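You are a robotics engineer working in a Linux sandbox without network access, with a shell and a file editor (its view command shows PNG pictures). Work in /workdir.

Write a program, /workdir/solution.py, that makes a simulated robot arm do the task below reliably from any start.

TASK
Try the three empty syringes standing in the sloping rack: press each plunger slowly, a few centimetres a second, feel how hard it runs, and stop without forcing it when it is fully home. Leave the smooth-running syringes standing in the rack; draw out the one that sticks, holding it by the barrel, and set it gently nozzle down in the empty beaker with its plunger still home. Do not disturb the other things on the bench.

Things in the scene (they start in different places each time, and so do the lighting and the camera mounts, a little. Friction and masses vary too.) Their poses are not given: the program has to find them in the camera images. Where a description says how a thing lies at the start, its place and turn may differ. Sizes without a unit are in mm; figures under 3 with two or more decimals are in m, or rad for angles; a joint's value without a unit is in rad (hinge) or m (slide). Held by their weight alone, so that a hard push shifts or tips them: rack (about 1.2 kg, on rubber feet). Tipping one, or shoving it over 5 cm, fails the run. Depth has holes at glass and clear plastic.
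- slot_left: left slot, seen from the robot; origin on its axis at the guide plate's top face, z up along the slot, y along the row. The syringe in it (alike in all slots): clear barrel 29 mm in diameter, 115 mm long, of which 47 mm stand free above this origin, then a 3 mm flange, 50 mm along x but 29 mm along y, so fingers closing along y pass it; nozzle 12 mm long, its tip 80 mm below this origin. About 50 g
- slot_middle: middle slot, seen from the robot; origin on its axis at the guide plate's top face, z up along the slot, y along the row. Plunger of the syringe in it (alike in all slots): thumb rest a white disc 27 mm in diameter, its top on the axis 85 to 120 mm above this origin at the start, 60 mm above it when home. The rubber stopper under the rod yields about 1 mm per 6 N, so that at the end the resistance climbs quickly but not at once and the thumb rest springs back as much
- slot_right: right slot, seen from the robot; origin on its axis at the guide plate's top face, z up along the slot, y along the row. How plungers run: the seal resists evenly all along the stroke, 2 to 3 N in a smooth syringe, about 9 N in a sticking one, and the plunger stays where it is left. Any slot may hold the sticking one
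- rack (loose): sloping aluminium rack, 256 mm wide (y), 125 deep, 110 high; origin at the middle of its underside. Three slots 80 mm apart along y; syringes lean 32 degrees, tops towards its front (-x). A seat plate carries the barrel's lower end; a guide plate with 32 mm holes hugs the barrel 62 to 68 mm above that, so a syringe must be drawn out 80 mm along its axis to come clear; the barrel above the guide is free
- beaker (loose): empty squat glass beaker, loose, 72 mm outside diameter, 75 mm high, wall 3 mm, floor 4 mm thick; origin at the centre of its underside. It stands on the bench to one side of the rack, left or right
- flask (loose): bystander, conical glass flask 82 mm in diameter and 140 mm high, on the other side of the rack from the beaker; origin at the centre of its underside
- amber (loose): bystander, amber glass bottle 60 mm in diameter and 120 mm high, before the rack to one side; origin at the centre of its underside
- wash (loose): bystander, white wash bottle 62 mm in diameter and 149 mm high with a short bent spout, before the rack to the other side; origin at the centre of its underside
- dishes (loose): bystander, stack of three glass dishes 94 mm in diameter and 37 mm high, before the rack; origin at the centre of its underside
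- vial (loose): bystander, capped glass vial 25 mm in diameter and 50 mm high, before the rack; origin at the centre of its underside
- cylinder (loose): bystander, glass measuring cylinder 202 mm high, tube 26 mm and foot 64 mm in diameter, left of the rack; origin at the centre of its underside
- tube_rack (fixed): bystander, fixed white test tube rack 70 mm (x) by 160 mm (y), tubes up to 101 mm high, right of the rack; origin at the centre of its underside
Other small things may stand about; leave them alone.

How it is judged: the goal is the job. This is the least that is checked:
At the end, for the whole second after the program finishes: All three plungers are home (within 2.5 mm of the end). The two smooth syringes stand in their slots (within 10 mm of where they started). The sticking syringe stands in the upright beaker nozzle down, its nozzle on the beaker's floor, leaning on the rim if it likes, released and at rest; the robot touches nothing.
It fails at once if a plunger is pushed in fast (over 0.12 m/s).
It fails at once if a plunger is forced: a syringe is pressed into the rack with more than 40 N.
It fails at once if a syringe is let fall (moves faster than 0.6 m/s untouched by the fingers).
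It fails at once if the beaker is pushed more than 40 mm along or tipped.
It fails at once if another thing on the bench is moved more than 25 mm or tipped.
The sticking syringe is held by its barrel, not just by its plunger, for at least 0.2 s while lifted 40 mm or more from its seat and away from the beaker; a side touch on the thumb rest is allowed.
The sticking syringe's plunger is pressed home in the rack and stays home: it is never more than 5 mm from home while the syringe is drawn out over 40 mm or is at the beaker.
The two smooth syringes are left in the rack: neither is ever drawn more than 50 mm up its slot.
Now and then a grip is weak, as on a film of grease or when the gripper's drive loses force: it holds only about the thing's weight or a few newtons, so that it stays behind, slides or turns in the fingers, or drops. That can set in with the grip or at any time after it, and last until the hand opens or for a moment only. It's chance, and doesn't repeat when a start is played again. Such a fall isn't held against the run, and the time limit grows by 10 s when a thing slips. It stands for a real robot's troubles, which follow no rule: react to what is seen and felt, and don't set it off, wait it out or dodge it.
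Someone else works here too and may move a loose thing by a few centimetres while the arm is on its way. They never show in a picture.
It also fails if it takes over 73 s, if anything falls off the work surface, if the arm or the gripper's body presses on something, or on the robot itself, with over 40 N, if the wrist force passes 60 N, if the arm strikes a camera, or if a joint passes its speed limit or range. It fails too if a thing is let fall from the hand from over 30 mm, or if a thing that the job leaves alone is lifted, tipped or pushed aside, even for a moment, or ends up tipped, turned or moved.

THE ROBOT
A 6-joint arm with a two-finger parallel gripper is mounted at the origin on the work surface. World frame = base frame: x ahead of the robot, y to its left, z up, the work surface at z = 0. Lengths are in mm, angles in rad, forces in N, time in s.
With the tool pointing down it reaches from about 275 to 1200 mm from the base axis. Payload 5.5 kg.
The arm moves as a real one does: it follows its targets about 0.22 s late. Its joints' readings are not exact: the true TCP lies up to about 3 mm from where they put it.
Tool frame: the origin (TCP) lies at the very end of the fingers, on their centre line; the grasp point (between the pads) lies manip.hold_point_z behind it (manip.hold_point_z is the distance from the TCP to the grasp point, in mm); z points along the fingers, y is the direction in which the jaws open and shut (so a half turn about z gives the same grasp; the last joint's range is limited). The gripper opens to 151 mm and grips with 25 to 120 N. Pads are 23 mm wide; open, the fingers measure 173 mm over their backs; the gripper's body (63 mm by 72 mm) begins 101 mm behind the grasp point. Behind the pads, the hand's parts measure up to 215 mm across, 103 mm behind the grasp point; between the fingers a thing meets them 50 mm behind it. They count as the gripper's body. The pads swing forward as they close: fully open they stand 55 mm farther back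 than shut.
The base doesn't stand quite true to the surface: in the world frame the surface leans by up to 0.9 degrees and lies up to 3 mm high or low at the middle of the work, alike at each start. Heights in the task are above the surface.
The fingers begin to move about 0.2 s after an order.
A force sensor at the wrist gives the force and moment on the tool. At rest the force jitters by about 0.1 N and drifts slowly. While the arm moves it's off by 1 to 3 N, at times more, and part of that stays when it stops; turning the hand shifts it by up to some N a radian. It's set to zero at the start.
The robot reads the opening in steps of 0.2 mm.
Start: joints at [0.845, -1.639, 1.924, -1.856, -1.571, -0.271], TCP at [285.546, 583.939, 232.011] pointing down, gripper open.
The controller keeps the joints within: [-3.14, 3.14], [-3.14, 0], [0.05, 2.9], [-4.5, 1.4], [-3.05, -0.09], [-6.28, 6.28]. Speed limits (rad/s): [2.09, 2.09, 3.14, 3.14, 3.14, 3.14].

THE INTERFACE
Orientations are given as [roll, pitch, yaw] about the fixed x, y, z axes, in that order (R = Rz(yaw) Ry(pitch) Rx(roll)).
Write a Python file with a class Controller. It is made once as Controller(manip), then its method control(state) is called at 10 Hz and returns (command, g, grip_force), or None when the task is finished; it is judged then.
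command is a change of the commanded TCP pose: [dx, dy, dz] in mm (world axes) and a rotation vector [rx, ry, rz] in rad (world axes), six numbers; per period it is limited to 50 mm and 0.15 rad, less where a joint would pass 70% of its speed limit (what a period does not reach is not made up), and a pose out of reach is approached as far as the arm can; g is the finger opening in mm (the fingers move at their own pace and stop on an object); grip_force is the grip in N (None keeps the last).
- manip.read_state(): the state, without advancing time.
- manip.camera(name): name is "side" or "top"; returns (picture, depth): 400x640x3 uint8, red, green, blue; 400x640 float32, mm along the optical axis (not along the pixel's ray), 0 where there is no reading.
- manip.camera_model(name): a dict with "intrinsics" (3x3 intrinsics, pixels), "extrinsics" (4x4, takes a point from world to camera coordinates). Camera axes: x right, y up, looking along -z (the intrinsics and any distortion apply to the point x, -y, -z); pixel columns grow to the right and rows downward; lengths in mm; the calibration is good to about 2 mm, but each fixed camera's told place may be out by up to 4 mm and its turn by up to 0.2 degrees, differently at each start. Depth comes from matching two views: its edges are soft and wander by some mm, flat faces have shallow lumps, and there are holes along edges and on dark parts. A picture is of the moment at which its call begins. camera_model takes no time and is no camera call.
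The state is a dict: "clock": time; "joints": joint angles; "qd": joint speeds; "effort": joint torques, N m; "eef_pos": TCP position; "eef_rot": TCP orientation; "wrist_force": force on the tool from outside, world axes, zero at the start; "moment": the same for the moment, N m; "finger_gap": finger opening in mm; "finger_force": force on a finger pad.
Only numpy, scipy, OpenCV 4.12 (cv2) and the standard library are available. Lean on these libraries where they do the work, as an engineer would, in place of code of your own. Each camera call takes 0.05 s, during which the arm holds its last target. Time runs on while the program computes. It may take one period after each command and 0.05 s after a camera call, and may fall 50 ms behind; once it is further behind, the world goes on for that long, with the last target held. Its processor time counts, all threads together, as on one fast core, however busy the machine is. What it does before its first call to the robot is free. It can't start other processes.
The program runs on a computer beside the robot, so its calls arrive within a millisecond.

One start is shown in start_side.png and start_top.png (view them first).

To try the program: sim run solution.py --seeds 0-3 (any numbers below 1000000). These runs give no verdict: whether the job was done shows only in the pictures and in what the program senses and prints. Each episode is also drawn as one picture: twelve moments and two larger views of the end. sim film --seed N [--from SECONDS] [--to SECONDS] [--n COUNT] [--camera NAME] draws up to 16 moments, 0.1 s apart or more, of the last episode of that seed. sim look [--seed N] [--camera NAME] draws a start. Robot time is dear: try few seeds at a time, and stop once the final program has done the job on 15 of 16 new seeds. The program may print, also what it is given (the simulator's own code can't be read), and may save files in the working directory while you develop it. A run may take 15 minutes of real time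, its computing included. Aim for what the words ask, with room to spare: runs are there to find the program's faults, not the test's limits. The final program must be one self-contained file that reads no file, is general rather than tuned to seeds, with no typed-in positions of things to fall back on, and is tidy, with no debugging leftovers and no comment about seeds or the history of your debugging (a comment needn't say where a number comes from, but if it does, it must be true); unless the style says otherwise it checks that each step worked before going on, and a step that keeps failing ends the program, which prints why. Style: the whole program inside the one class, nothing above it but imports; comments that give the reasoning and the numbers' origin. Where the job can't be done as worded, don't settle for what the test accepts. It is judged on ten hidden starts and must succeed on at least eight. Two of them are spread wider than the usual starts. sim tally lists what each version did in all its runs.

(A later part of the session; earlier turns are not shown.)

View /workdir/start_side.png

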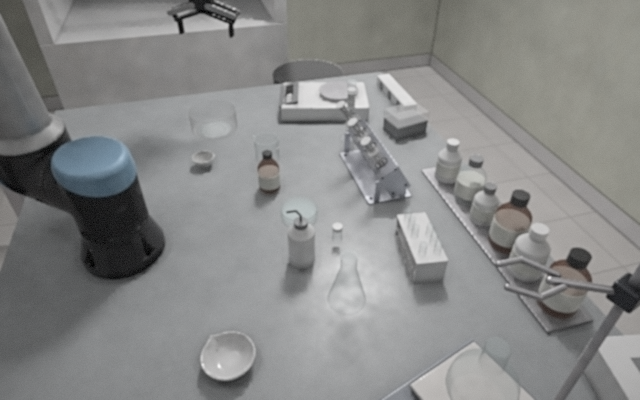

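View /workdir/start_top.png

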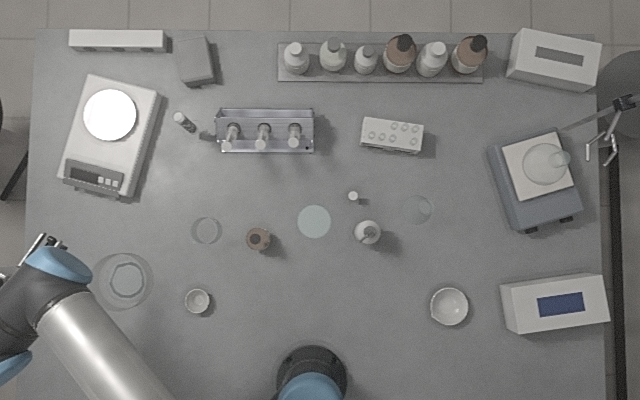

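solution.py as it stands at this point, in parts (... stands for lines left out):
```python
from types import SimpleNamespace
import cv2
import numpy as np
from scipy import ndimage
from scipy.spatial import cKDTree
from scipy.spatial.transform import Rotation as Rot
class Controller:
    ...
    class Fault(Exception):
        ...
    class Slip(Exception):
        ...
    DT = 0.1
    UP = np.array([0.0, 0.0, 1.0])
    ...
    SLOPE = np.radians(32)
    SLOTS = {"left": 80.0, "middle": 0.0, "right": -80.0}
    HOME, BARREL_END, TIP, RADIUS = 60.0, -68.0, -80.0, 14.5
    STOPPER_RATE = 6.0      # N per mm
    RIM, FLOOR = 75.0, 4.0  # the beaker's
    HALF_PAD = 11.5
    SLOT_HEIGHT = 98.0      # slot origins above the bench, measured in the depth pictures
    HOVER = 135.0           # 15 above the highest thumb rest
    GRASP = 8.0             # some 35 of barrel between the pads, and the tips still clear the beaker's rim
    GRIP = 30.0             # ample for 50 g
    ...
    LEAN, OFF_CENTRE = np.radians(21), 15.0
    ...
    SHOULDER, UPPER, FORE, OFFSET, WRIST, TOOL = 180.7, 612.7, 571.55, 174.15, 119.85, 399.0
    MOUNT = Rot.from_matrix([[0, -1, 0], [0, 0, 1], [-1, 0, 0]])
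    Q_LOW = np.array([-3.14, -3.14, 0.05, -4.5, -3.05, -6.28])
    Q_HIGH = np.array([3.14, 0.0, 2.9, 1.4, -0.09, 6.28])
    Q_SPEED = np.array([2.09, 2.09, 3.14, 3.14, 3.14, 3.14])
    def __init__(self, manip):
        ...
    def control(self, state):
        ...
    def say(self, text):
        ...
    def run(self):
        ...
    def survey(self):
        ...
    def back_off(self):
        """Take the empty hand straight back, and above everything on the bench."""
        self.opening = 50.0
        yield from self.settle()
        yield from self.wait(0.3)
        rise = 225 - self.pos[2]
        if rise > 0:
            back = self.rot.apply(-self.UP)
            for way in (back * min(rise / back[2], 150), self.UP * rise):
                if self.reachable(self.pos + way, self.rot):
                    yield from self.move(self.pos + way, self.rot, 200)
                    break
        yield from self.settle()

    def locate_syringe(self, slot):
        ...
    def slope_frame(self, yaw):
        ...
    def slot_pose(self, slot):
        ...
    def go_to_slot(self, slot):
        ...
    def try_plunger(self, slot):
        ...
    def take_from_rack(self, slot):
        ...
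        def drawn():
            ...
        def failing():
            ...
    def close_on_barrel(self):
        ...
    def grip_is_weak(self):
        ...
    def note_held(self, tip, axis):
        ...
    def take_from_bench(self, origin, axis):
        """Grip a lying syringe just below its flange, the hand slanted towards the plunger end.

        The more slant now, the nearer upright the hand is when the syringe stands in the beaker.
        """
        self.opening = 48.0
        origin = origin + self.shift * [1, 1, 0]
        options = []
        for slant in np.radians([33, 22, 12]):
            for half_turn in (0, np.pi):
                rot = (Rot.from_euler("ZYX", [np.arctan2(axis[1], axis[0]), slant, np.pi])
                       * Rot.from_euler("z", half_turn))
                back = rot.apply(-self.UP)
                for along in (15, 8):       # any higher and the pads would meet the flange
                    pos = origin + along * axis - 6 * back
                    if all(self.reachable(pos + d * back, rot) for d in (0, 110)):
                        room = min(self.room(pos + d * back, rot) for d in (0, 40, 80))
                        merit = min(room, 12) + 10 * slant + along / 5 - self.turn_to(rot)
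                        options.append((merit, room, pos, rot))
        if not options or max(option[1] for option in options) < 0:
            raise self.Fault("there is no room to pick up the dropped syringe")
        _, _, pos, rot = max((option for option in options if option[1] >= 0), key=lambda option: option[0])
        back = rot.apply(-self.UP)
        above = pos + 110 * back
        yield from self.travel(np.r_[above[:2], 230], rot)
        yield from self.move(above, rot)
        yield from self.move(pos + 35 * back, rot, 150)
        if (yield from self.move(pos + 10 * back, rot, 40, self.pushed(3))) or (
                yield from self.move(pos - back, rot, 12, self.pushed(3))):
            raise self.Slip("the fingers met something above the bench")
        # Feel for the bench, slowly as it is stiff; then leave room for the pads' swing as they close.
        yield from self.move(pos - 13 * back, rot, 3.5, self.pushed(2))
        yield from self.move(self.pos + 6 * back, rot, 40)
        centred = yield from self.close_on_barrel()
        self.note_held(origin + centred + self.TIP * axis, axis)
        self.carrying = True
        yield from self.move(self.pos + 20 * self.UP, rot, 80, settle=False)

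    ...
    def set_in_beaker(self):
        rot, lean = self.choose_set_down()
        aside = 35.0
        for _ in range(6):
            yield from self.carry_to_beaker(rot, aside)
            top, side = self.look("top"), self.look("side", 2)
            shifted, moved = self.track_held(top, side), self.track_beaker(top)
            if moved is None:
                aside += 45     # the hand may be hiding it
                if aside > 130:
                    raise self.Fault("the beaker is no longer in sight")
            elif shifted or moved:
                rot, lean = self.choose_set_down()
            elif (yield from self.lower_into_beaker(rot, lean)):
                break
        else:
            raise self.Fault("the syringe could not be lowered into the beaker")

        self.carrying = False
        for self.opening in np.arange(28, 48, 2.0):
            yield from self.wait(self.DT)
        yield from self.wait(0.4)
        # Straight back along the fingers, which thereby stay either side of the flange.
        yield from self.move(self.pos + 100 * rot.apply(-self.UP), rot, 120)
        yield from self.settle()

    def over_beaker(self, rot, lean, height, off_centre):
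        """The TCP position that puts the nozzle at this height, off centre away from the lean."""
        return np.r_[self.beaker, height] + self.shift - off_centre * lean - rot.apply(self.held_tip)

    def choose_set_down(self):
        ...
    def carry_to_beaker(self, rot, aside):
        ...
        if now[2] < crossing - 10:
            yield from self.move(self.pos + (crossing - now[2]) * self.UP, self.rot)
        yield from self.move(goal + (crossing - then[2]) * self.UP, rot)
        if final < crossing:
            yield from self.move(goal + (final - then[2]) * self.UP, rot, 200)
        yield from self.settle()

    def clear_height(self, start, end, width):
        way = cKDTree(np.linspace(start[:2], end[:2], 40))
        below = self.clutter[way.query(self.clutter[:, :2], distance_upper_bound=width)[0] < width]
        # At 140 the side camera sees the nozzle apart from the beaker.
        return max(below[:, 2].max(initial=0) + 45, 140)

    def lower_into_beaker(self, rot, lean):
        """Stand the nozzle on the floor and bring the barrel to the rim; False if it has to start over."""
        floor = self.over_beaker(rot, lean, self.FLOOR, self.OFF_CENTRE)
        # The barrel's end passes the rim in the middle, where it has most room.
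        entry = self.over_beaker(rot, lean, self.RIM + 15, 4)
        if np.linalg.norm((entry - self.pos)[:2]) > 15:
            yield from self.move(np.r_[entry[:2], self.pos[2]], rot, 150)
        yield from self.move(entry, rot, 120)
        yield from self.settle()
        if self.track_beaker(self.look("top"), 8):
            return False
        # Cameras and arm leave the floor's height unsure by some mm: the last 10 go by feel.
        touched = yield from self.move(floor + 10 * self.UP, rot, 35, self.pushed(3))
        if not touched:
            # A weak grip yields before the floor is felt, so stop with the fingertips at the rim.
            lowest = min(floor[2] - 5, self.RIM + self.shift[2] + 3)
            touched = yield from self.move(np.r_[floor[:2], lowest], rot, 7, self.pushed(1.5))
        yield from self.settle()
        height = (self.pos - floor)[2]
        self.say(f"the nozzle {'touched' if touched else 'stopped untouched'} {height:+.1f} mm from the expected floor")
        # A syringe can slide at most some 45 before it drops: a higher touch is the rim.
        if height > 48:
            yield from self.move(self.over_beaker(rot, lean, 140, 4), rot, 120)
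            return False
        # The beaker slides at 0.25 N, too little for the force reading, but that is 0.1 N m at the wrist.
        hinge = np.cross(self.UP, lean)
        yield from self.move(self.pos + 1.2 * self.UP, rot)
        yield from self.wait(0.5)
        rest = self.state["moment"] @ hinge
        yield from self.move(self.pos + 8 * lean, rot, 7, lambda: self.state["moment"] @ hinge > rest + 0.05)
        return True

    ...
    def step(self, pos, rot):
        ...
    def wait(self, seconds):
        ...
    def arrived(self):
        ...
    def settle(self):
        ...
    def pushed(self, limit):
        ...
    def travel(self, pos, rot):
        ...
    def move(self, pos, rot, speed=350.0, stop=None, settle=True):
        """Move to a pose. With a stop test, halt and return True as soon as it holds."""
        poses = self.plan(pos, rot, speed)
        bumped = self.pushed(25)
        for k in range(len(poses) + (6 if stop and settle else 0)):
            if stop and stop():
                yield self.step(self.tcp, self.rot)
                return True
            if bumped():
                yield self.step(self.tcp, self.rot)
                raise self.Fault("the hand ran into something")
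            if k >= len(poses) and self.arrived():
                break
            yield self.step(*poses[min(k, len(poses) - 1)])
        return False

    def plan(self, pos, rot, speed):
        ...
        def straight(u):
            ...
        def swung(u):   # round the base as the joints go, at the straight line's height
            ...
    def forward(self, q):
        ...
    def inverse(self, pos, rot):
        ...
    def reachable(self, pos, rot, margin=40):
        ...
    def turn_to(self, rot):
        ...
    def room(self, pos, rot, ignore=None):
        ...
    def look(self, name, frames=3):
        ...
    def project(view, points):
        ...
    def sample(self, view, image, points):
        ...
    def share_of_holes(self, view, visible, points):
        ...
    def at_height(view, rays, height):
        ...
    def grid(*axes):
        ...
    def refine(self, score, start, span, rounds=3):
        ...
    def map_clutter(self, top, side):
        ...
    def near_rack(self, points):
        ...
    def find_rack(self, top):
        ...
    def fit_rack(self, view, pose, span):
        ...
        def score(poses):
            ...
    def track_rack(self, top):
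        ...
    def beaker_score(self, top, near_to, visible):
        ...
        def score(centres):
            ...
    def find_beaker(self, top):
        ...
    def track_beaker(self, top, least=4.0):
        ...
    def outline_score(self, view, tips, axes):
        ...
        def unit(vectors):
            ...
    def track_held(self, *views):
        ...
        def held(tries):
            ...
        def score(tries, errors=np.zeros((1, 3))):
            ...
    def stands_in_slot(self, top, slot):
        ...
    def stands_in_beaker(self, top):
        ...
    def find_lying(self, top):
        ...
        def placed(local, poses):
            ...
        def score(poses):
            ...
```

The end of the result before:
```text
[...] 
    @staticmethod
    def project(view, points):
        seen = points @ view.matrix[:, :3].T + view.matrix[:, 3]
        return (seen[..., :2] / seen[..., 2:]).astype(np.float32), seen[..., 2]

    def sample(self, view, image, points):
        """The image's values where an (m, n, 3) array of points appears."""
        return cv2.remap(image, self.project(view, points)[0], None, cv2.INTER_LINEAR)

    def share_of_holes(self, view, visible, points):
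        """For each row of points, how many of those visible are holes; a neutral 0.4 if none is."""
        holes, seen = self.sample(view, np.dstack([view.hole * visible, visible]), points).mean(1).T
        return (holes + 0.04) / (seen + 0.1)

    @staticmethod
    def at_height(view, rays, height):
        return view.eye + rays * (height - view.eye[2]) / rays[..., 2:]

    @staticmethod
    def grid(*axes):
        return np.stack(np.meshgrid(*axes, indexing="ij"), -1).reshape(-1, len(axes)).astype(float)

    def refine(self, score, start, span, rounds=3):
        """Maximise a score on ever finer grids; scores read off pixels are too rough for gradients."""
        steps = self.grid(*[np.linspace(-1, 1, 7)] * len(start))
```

```bash
cd /workdir; python3 - <<'E'
s=open('solution.py').read()
def rep(a,b):
    global s
    assert s.count(a)==1,a
    s=s.replace(a,b)
def between(a,b,new):
    global s
    i=s.index(a);j=s.index(b,i);s=s[:i]+new+s[j:]
between("        touched = yield from self.move(floor + 10","        yield from self.settle()\n        height =",'''        if (yield from self.move(floor + 10 * self.UP, rot, 35, self.pushed(3))):
            # The force reading is less sure at that speed, so this touch too is tried again slowly.
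            yield from self.move(self.pos + 2 * self.UP, rot)
            yield from self.wait(0.4)
        # A weak grip may yield before the floor is felt: go no lower than with the fingertips at the rim.
        lowest = min(floor[2] - 5, self.RIM + self.shift[2] + 3)
        touched = yield from self.move(np.r_[floor[:2], lowest], rot, 7, self.pushed(1.5))
''')
rep('''            elif shifted or moved:
                rot, lean = self.choose_set_down()
''','''            elif moved or shifted:
                # If it has only swung nearer to upright, let it be: it might just swing back again.
                lean = rot.apply(self.held_axis) * [1, 1, 0] / np.sin(self.LEAN)
                if moved or np.linalg.norm(lean) > 1.1:
                    rot, lean = self.choose_set_down()
''')
rep('''        """The TCP position that puts the nozzle at this height, off centre away from the lean."""''','''        """The TCP position that puts the nozzle at this height, off centre away from the lean.

        lean is level, points the way the syringe leans and is of unit length at the planned angle.
        """''')
rep("        bumped = self.pushed(25)\n","        most = max(25, np.linalg.norm(self.force) + 10)\n")
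rep("if bumped():","if np.linalg.norm(self.force) > most:")
rep('''rot, 150)
        if (yield from self.move(pos + 10 * back''','''rot, 150)
        yield from self.settle()
        if (yield from self.move(pos + 10 * back''')
rep("# At 140 the side camera sees the nozzle apart from the beaker.","# From 140 up the side camera mostly sees the nozzle apart from the beaker.")
rep('''    def clear_height(self, start, end, width):
''','''    def clear_height(self, start, end, width):
        """A height for the nozzle that clears all within this width of the line from start to end."""
''')
open('solution.py','w').write(s)
E
sim run solution.py --seeds 100-107 | grep -v "picture\|printed"
```

```text
seed 100: ran (44.53 s, 0.18 s of it while the program computed)
  peaks (forces smoothed over 0.04 s; joint_speed as a share of its limit): {'wrist_N': 16.55, 'joint_speed': 0.44}
    [  7.8 s] left plunger runs at 2.8 N and is home (-1.0 mm from where expected)
    [ 13.3 s] middle plunger runs at 2.0 N and is home (+0.3 mm from where expected)
    [ 19.1 s] right plunger runs at 9.1 N and is home (+0.4 mm from where expected)
    [ 19.1 s] the right syringe sticks
    [ 25.8 s] the grip is weak: taking it afresh
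    [ 38.6 s] the nozzle touched +0.5 mm from the expected floor
    [ 43.1 s] the syringe is seen in the beaker
seed 101: ran (42.33 s, 0.17 s of it while the program computed)
  peaks (forces smoothed over 0.04 s; joint_speed as a share of its limit): {'wrist_N': 15.81, 'joint_speed': 0.35}
    [  7.9 s] left plunger runs at 1.9 N and is home (-0.9 mm from where expected)
    [ 13.6 s] middle plunger runs at 8.9 N and is home (+0.1 mm from where expected)
    [ 19.2 s] right plunger runs at 2.7 N and is home (-0.2 mm from where expected)
    [ 19.2 s] the middle syringe sticks
    [ 36.3 s] the nozzle touched +1.1 mm from the expected floor
    [ 40.9 s] the syringe is seen in the beaker
seed 102: ran (44.27 s, 0.22 s of it while the program computed)
  peaks (forces smoothed over 0.04 s; joint_speed as a share of its limit): {'wrist_N': 18.02, 'joint_speed': 0.48}
    [  8.0 s] left plunger runs at 9.1 N and is home (+0.6 mm from where expected)
    [ 13.7 s] middle plunger runs at 1.9 N and is home (+0.2 mm from where expected)
    [ 19.4 s] right plunger runs at 2.8 N and is home (+0.4 mm from where expected)
    [ 19.4 s] the left syringe sticks
    [ 37.9 s] the nozzle touched +1.1 mm from the expected floor
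    [ 42.8 s] the syringe is seen in the beaker
seed 103: ran (43.85 s, 0.2 s of it while the program computed)
  peaks (forces smoothed over 0.04 s; joint_speed as a share of its limit): {'wrist_N': 16.17, 'joint_speed': 0.45}
    [  8.1 s] left plunger runs at 2.8 N and is home (-1.6 mm from where expected)
    [ 13.8 s] middle plunger runs at 9.0 N and is home (+0.1 mm from where expected)
    [ 19.4 s] right plunger runs at 1.9 N and is home (+0.2 mm from where expected)
    [ 19.4 s] the middle syringe sticks
    [ 37.9 s] the nozzle touched +1.1 mm from the expected floor
    [ 42.4 s] the syringe is seen in the beaker
seed 104: ran (44.26 s, 0.21 s of it while the program computed)
  peaks (forces smoothed over 0.04 s; joint_speed as a share of its limit): {'wrist_N': 17.44, 'joint_speed': 0.46}
    [  8.5 s] left plunger runs at 8.7 N and is home (-1.6 mm from where expected)
    [ 14.1 s] middle plunger runs at 2.0 N and is home (-0.6 mm from where expected)
    [ 19.8 s] right plunger runs at 2.5 N and is home (-0.5 mm from where expected)
    [ 19.8 s] the left syringe sticks
    [ 38.3 s] the nozzle touched +0.4 mm from the expected floor
    [ 42.8 s] the syringe is seen in the beaker
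seed 105: ran (46.21 s, 0.11 s of it while the program computed)
  peaks (forces smoothed over 0.04 s; joint_speed as a share of its limit): {'wrist_N': 19.04, 'joint_speed': 0.42}
    [  7.7 s] left plunger runs at 1.7 N and is home (+1.2 mm from where expected)
    [ 13.4 s] middle plunger runs at 2.7 N and is home (-0.0 mm from where expected)
    [ 19.2 s] right plunger runs at 9.1 N and is home (-0.0 mm from where expected)
    [ 19.2 s] the right syringe sticks
    [ 37.0 s] the nozzle touched -0.3 mm from the expected floor
    [ 44.8 s] the syringe is seen in the beaker
seed 106: ran (46.63 s, 0.08 s of it while the program computed)
  peaks (forces smoothed over 0.04 s; joint_speed as a share of its limit): {'wrist_N': 18.93, 'joint_speed': 0.49}
    [  9.2 s] left plunger runs at 9.1 N and is home (+0.3 mm from where expected)
    [ 14.8 s] middle plunger runs at 2.0 N and is home (-0.3 mm from where expected)
    [ 20.6 s] right plunger runs at 2.8 N and is home (-0.8 mm from where expected)
    [ 20.6 s] the left syringe sticks
    [ 40.3 s] the nozzle touched -1.0 mm from the expected floor
    [ 45.2 s] the syringe is seen in the beaker
seed 107: ran (42.65 s)
  peaks (forces smoothed over 0.04 s; joint_speed as a share of its limit): {'wrist_N': 18.7, 'joint_speed': 0.44}
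    [  8.0 s] left plunger runs at 2.7 N and is home (-0.0 mm from where expected)
    [ 13.8 s] middle plunger runs at 9.0 N and is home (-0.1 mm from where expected)
    [ 19.4 s] right plunger runs at 2.1 N and is home (+0.0 mm from where expected)
    [ 19.4 s] the middle syringe sticks
    [ 37.0 s] the nozzle touched +2.6 mm from the expected floor
    [ 41.2 s] the syringe is seen in the beaker
8 run
```

```bash
cd /workdir; sim run solution.py --seeds 108-115 | grep -v "picture\|printed"; sim tally | tail -2; python3 - <<'E'
import cv2,glob,numpy as np
ims=[]
for s in range(100,116):
    im=cv2.imread(glob.glob('pics/film_*_%d.png'%s)[0]);c=im[800:1030,110:510].copy();c=cv2.resize(c,None,fx=1.2,fy=1.2);d=cv2.resize(im[790:1000,740:1105],(480,276));c=np.vstack([c,d]);cv2.putText(c,str(s),(5,20),0,.7,(0,0,255),2);ims.append(c)
for n,k in(('o.png',0),('o2.png',8)):cv2.imwrite(n,np.vstack([np.hstack(ims[k+i:k+i+4]) for i in(0,4)]))
E
```

View /workdir/o.png

View /workdir/o2.png

```text
seed 108: ran (43.3 s, 0.05 s of it while the program computed)
  peaks (forces smoothed over 0.04 s; joint_speed as a share of its limit): {'wrist_N': 18.83, 'joint_speed': 0.46}
    [  8.1 s] left plunger runs at 2.6 N and is home (-1.4 mm from where expected)
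    [ 13.9 s] middle plunger runs at 8.7 N and is home (-0.2 mm from where expected)
    [ 19.6 s] right plunger runs at 1.9 N and is home (-0.7 mm from where expected)
    [ 19.6 s] the middle syringe sticks
    [ 37.5 s] the nozzle touched +2.5 mm from the expected floor
    [ 41.9 s] the syringe is seen in the beaker
seed 109: ran (43.97 s, 0.12 s of it while the program computed)
  peaks (forces smoothed over 0.04 s; joint_speed as a share of its limit): {'wrist_N': 16.18, 'joint_speed': 0.41}
    [  7.7 s] left plunger runs at 2.7 N and is home (-1.6 mm from where expected)
    [ 13.5 s] middle plunger runs at 9.2 N and is home (+0.0 mm from where expected)
    [ 19.1 s] right plunger runs at 1.8 N and is home (-0.8 mm from where expected)
    [ 19.1 s] the middle syringe sticks
    [ 37.6 s] the nozzle touched +1.0 mm from the expected floor
    [ 42.5 s] the syringe is seen in the beaker
seed 110: ran (43.11 s, 0.06 s of it while the program computed)
  peaks (forces smoothed over 0.04 s; joint_speed as a share of its limit): {'wrist_N': 16.15, 'joint_speed': 0.44}
    [  8.6 s] left plunger runs at 8.7 N and is home (-4.7 mm from where expected)
    [ 13.9 s] middle plunger runs at 2.0 N and is home (+0.4 mm from where expected)
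    [ 19.4 s] right plunger runs at 2.7 N and is home (+0.3 mm from where expected)
    [ 19.4 s] the left syringe sticks
    [ 37.2 s] the nozzle touched -0.2 mm from the expected floor
    [ 41.7 s] the syringe is seen in the beaker
seed 111: ran (43.8 s, 0.05 s of it while the program computed)
  peaks (forces smoothed over 0.04 s; joint_speed as a share of its limit): {'wrist_N': 16.68, 'joint_speed': 0.41}
    [  7.8 s] left plunger runs at 2.0 N and is home (+0.1 mm from where expected)
    [ 13.6 s] middle plunger runs at 8.8 N and is home (-0.2 mm from where expected)
    [ 19.2 s] right plunger runs at 2.8 N and is home (-0.8 mm from where expected)
    [ 19.2 s] the middle syringe sticks
    [ 38.0 s] the nozzle touched +0.4 mm from the expected floor
    [ 42.4 s] the syringe is seen in the beaker
seed 112: ran (41.98 s, 0.28 s of it while the program computed)
  peaks (forces smoothed over 0.04 s; joint_speed as a share of its limit): {'wrist_N': 16.24, 'joint_speed': 0.44}
    [  7.5 s] left plunger runs at 8.6 N and is home (+0.2 mm from where expected)
    [ 13.3 s] middle plunger runs at 1.9 N and is home (+0.1 mm from where expected)
    [ 18.9 s] right plunger runs at 2.9 N and is home (+0.1 mm from where expected)
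    [ 18.9 s] the left syringe sticks
    [ 36.1 s] the nozzle touched +1.2 mm from the expected floor
    [ 40.5 s] the syringe is seen in the beaker
seed 113: ran (43.33 s, 0.28 s of it while the program computed)
  peaks (forces smoothed over 0.04 s; joint_speed as a share of its limit): {'wrist_N': 16.22, 'joint_speed': 0.48}
    [  7.7 s] left plunger runs at 1.9 N and is home (+2.8 mm from where expected)
    [ 13.3 s] middle plunger runs at 2.6 N and is home (-0.0 mm from where expected)
    [ 19.0 s] right plunger runs at 9.2 N and is home (-0.4 mm from where expected)
    [ 19.0 s] the right syringe sticks
    [ 29.9 s] the syringe has slid -4 mm and turned -6 degrees in the fingers
    [ 37.4 s] the nozzle touched -0.1 mm from the expected floor
    [ 41.9 s] the syringe is seen in the beaker
seed 114: ran (43.98 s, 0.12 s of it while the program computed)
  peaks (forces smoothed over 0.04 s; joint_speed as a share of its limit): {'wrist_N': 17.81, 'joint_speed': 0.48}
    [  8.4 s] left plunger runs at 2.6 N and is home (-1.4 mm from where expected)
    [ 13.9 s] middle plunger runs at 1.9 N and is home (+0.2 mm from where expected)
    [ 19.6 s] right plunger runs at 8.6 N and is home (-0.1 mm from where expected)
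    [ 19.6 s] the right syringe sticks
    [ 37.8 s] the nozzle touched +0.5 mm from the expected floor
    [ 42.5 s] the syringe is seen in the beaker
seed 115: ran (42.93 s, 0.17 s of it while the program computed)
  peaks (forces smoothed over 0.04 s; joint_speed as a share of its limit): {'wrist_N': 16.77, 'joint_speed': 0.49}
    [  7.9 s] left plunger runs at 2.1 N and is home (+0.4 mm from where expected)
    [ 13.7 s] middle plunger runs at 8.9 N and is home (-0.0 mm from where expected)
    [ 19.3 s] right plunger runs at 2.7 N and is home (-1.0 mm from where expected)
    [ 19.3 s] the middle syringe sticks
    [ 36.8 s] the nozzle touched +1.1 mm from the expected floor
    [ 41.5 s] the syringe is seen in the beaker
8 run
version 10, d3.py: 3 runs, on seeds 9-11; peak wrist force 18 N, highest fall 147 mm, largest shift of a thing to be left alone 26 mm
version 11, solution.py as it stands: 16 runs, on seeds 100-115; peak wrist force 19 N, highest fall 0 mm, largest shift of a thing to be left alone 2 mm
```

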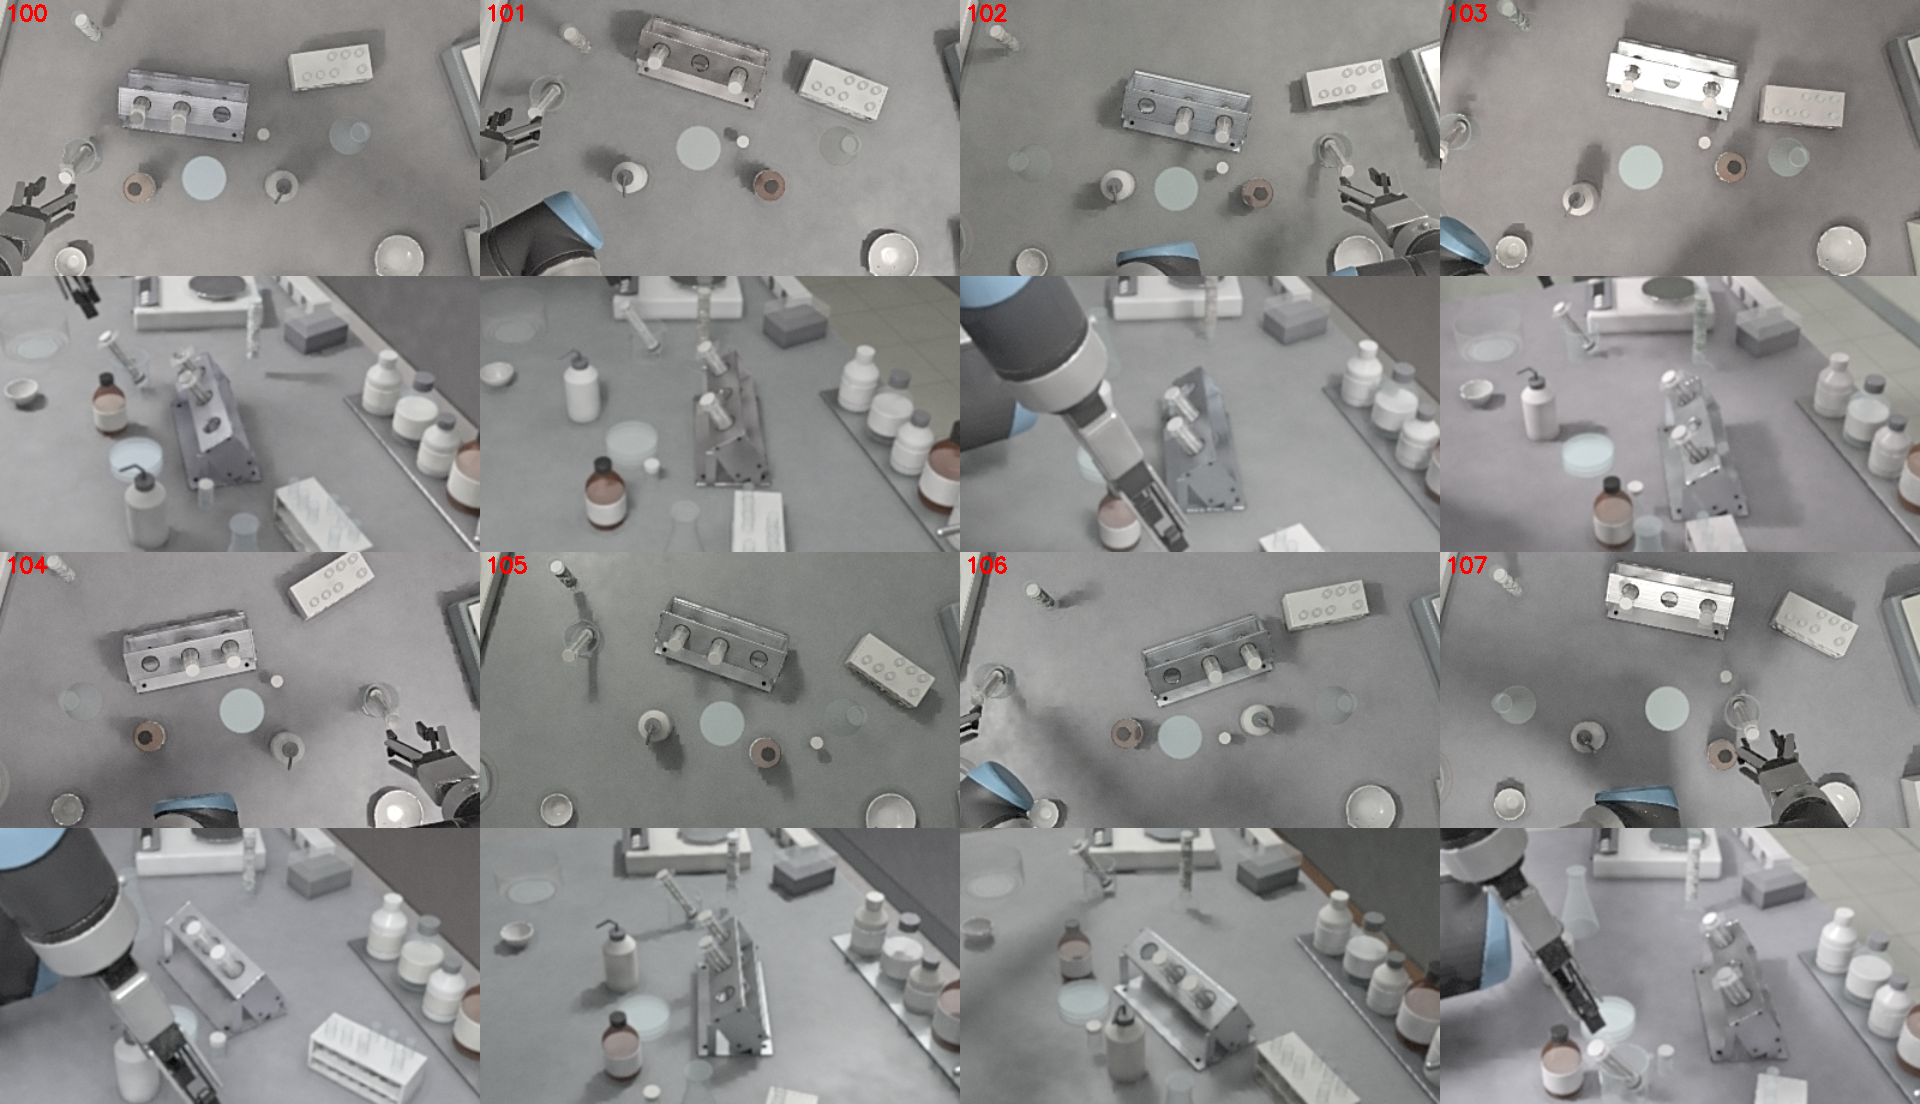

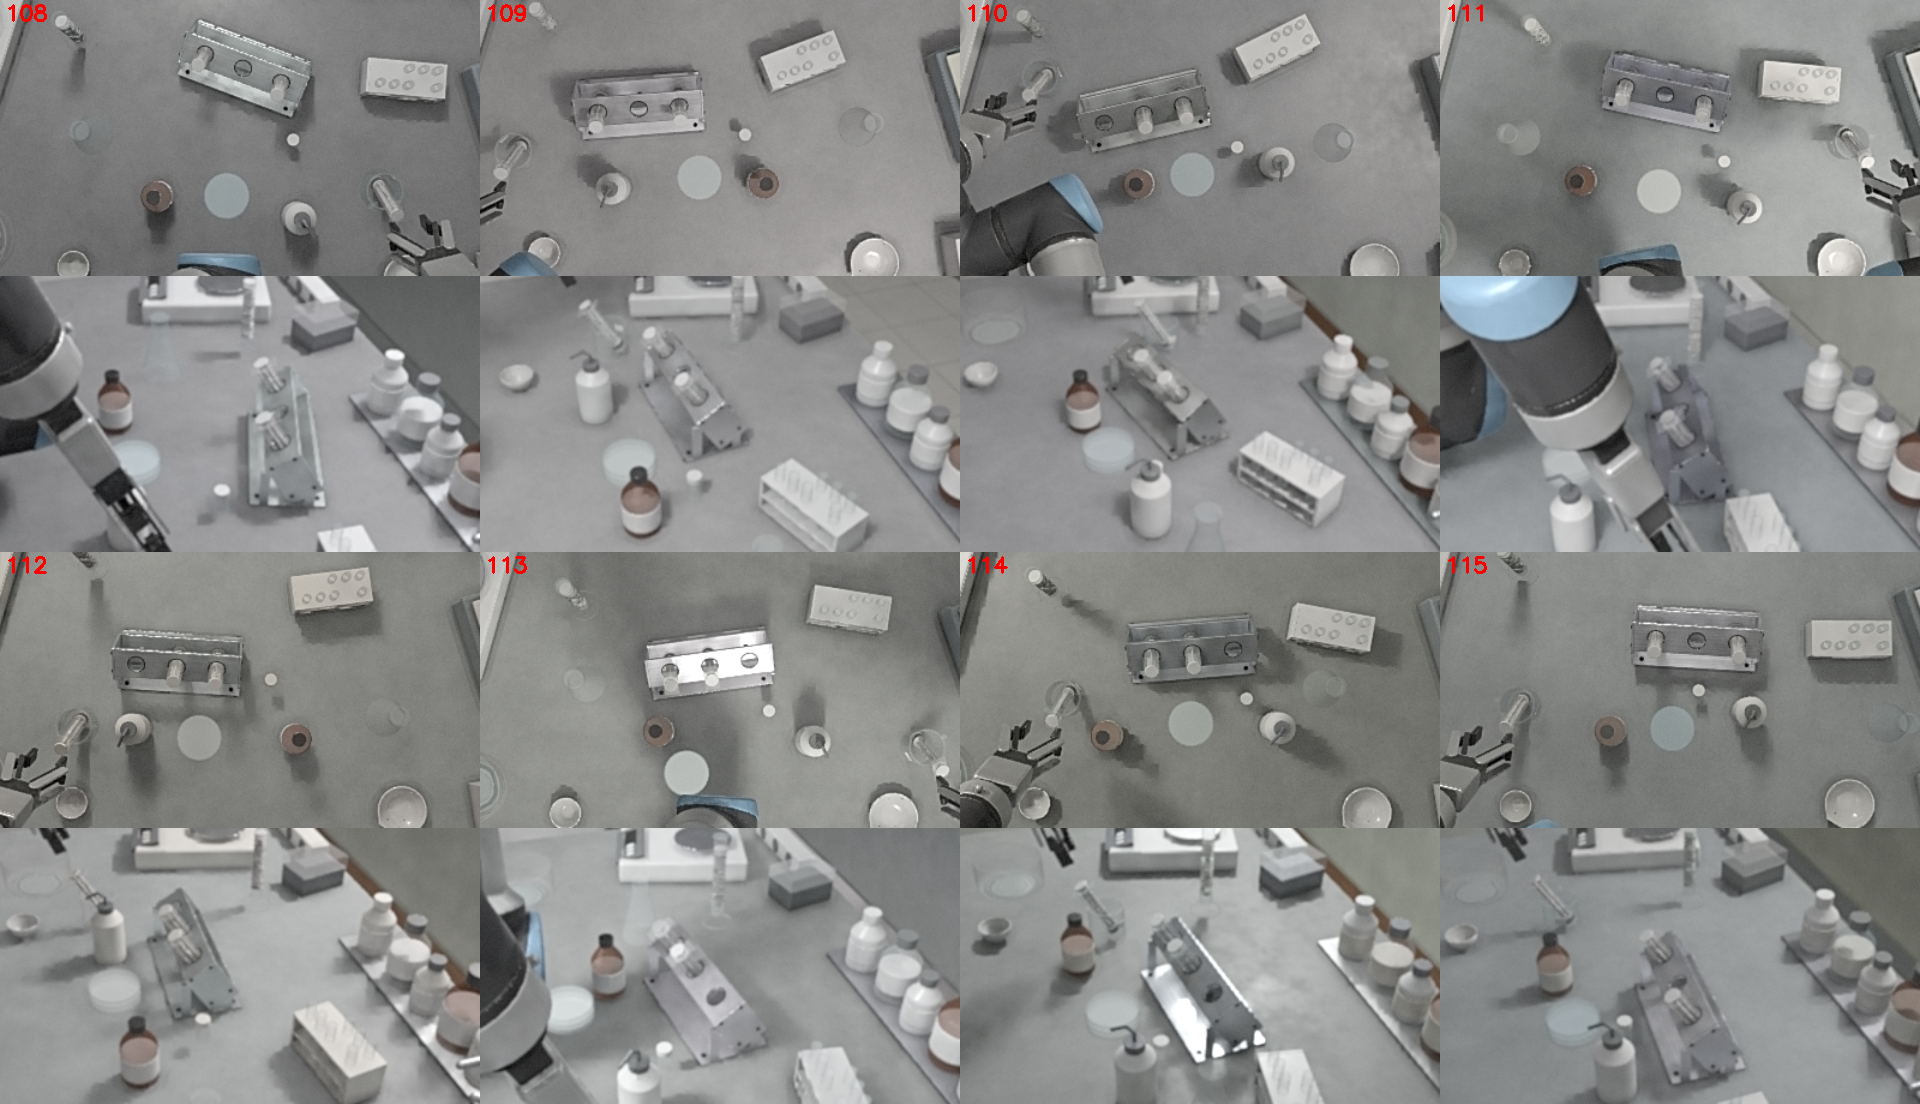

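```bash
cd /workdir; grep -n -i "seed\b\|debug\|pickle\|open(" solution.py; grep -n "^[a-z]" solution.py; awk 'length>120' solution.py | wc -l; mkdir -p scratch; for f in *.py *.txt o*.png data logs; do [ "$f" = solution.py ] || mv "$f" scratch/; done; ls; sim tally | tail -1
```

```text
1:from types import SimpleNamespace
3:import cv2
4:import numpy as np
5:from scipy import ndimage
6:from scipy.spatial import cKDTree
7:from scipy.spatial.transform import Rotation as Rot
10:class Controller:
0
pics
scratch
solution.py
start_side.png
start_top.png
version 11, solution.py as it stands: 16 runs, on seeds 100-115; peak wrist force 19 N, highest fall 0 mm, largest shift of a thing to be left alone 2 mm
```

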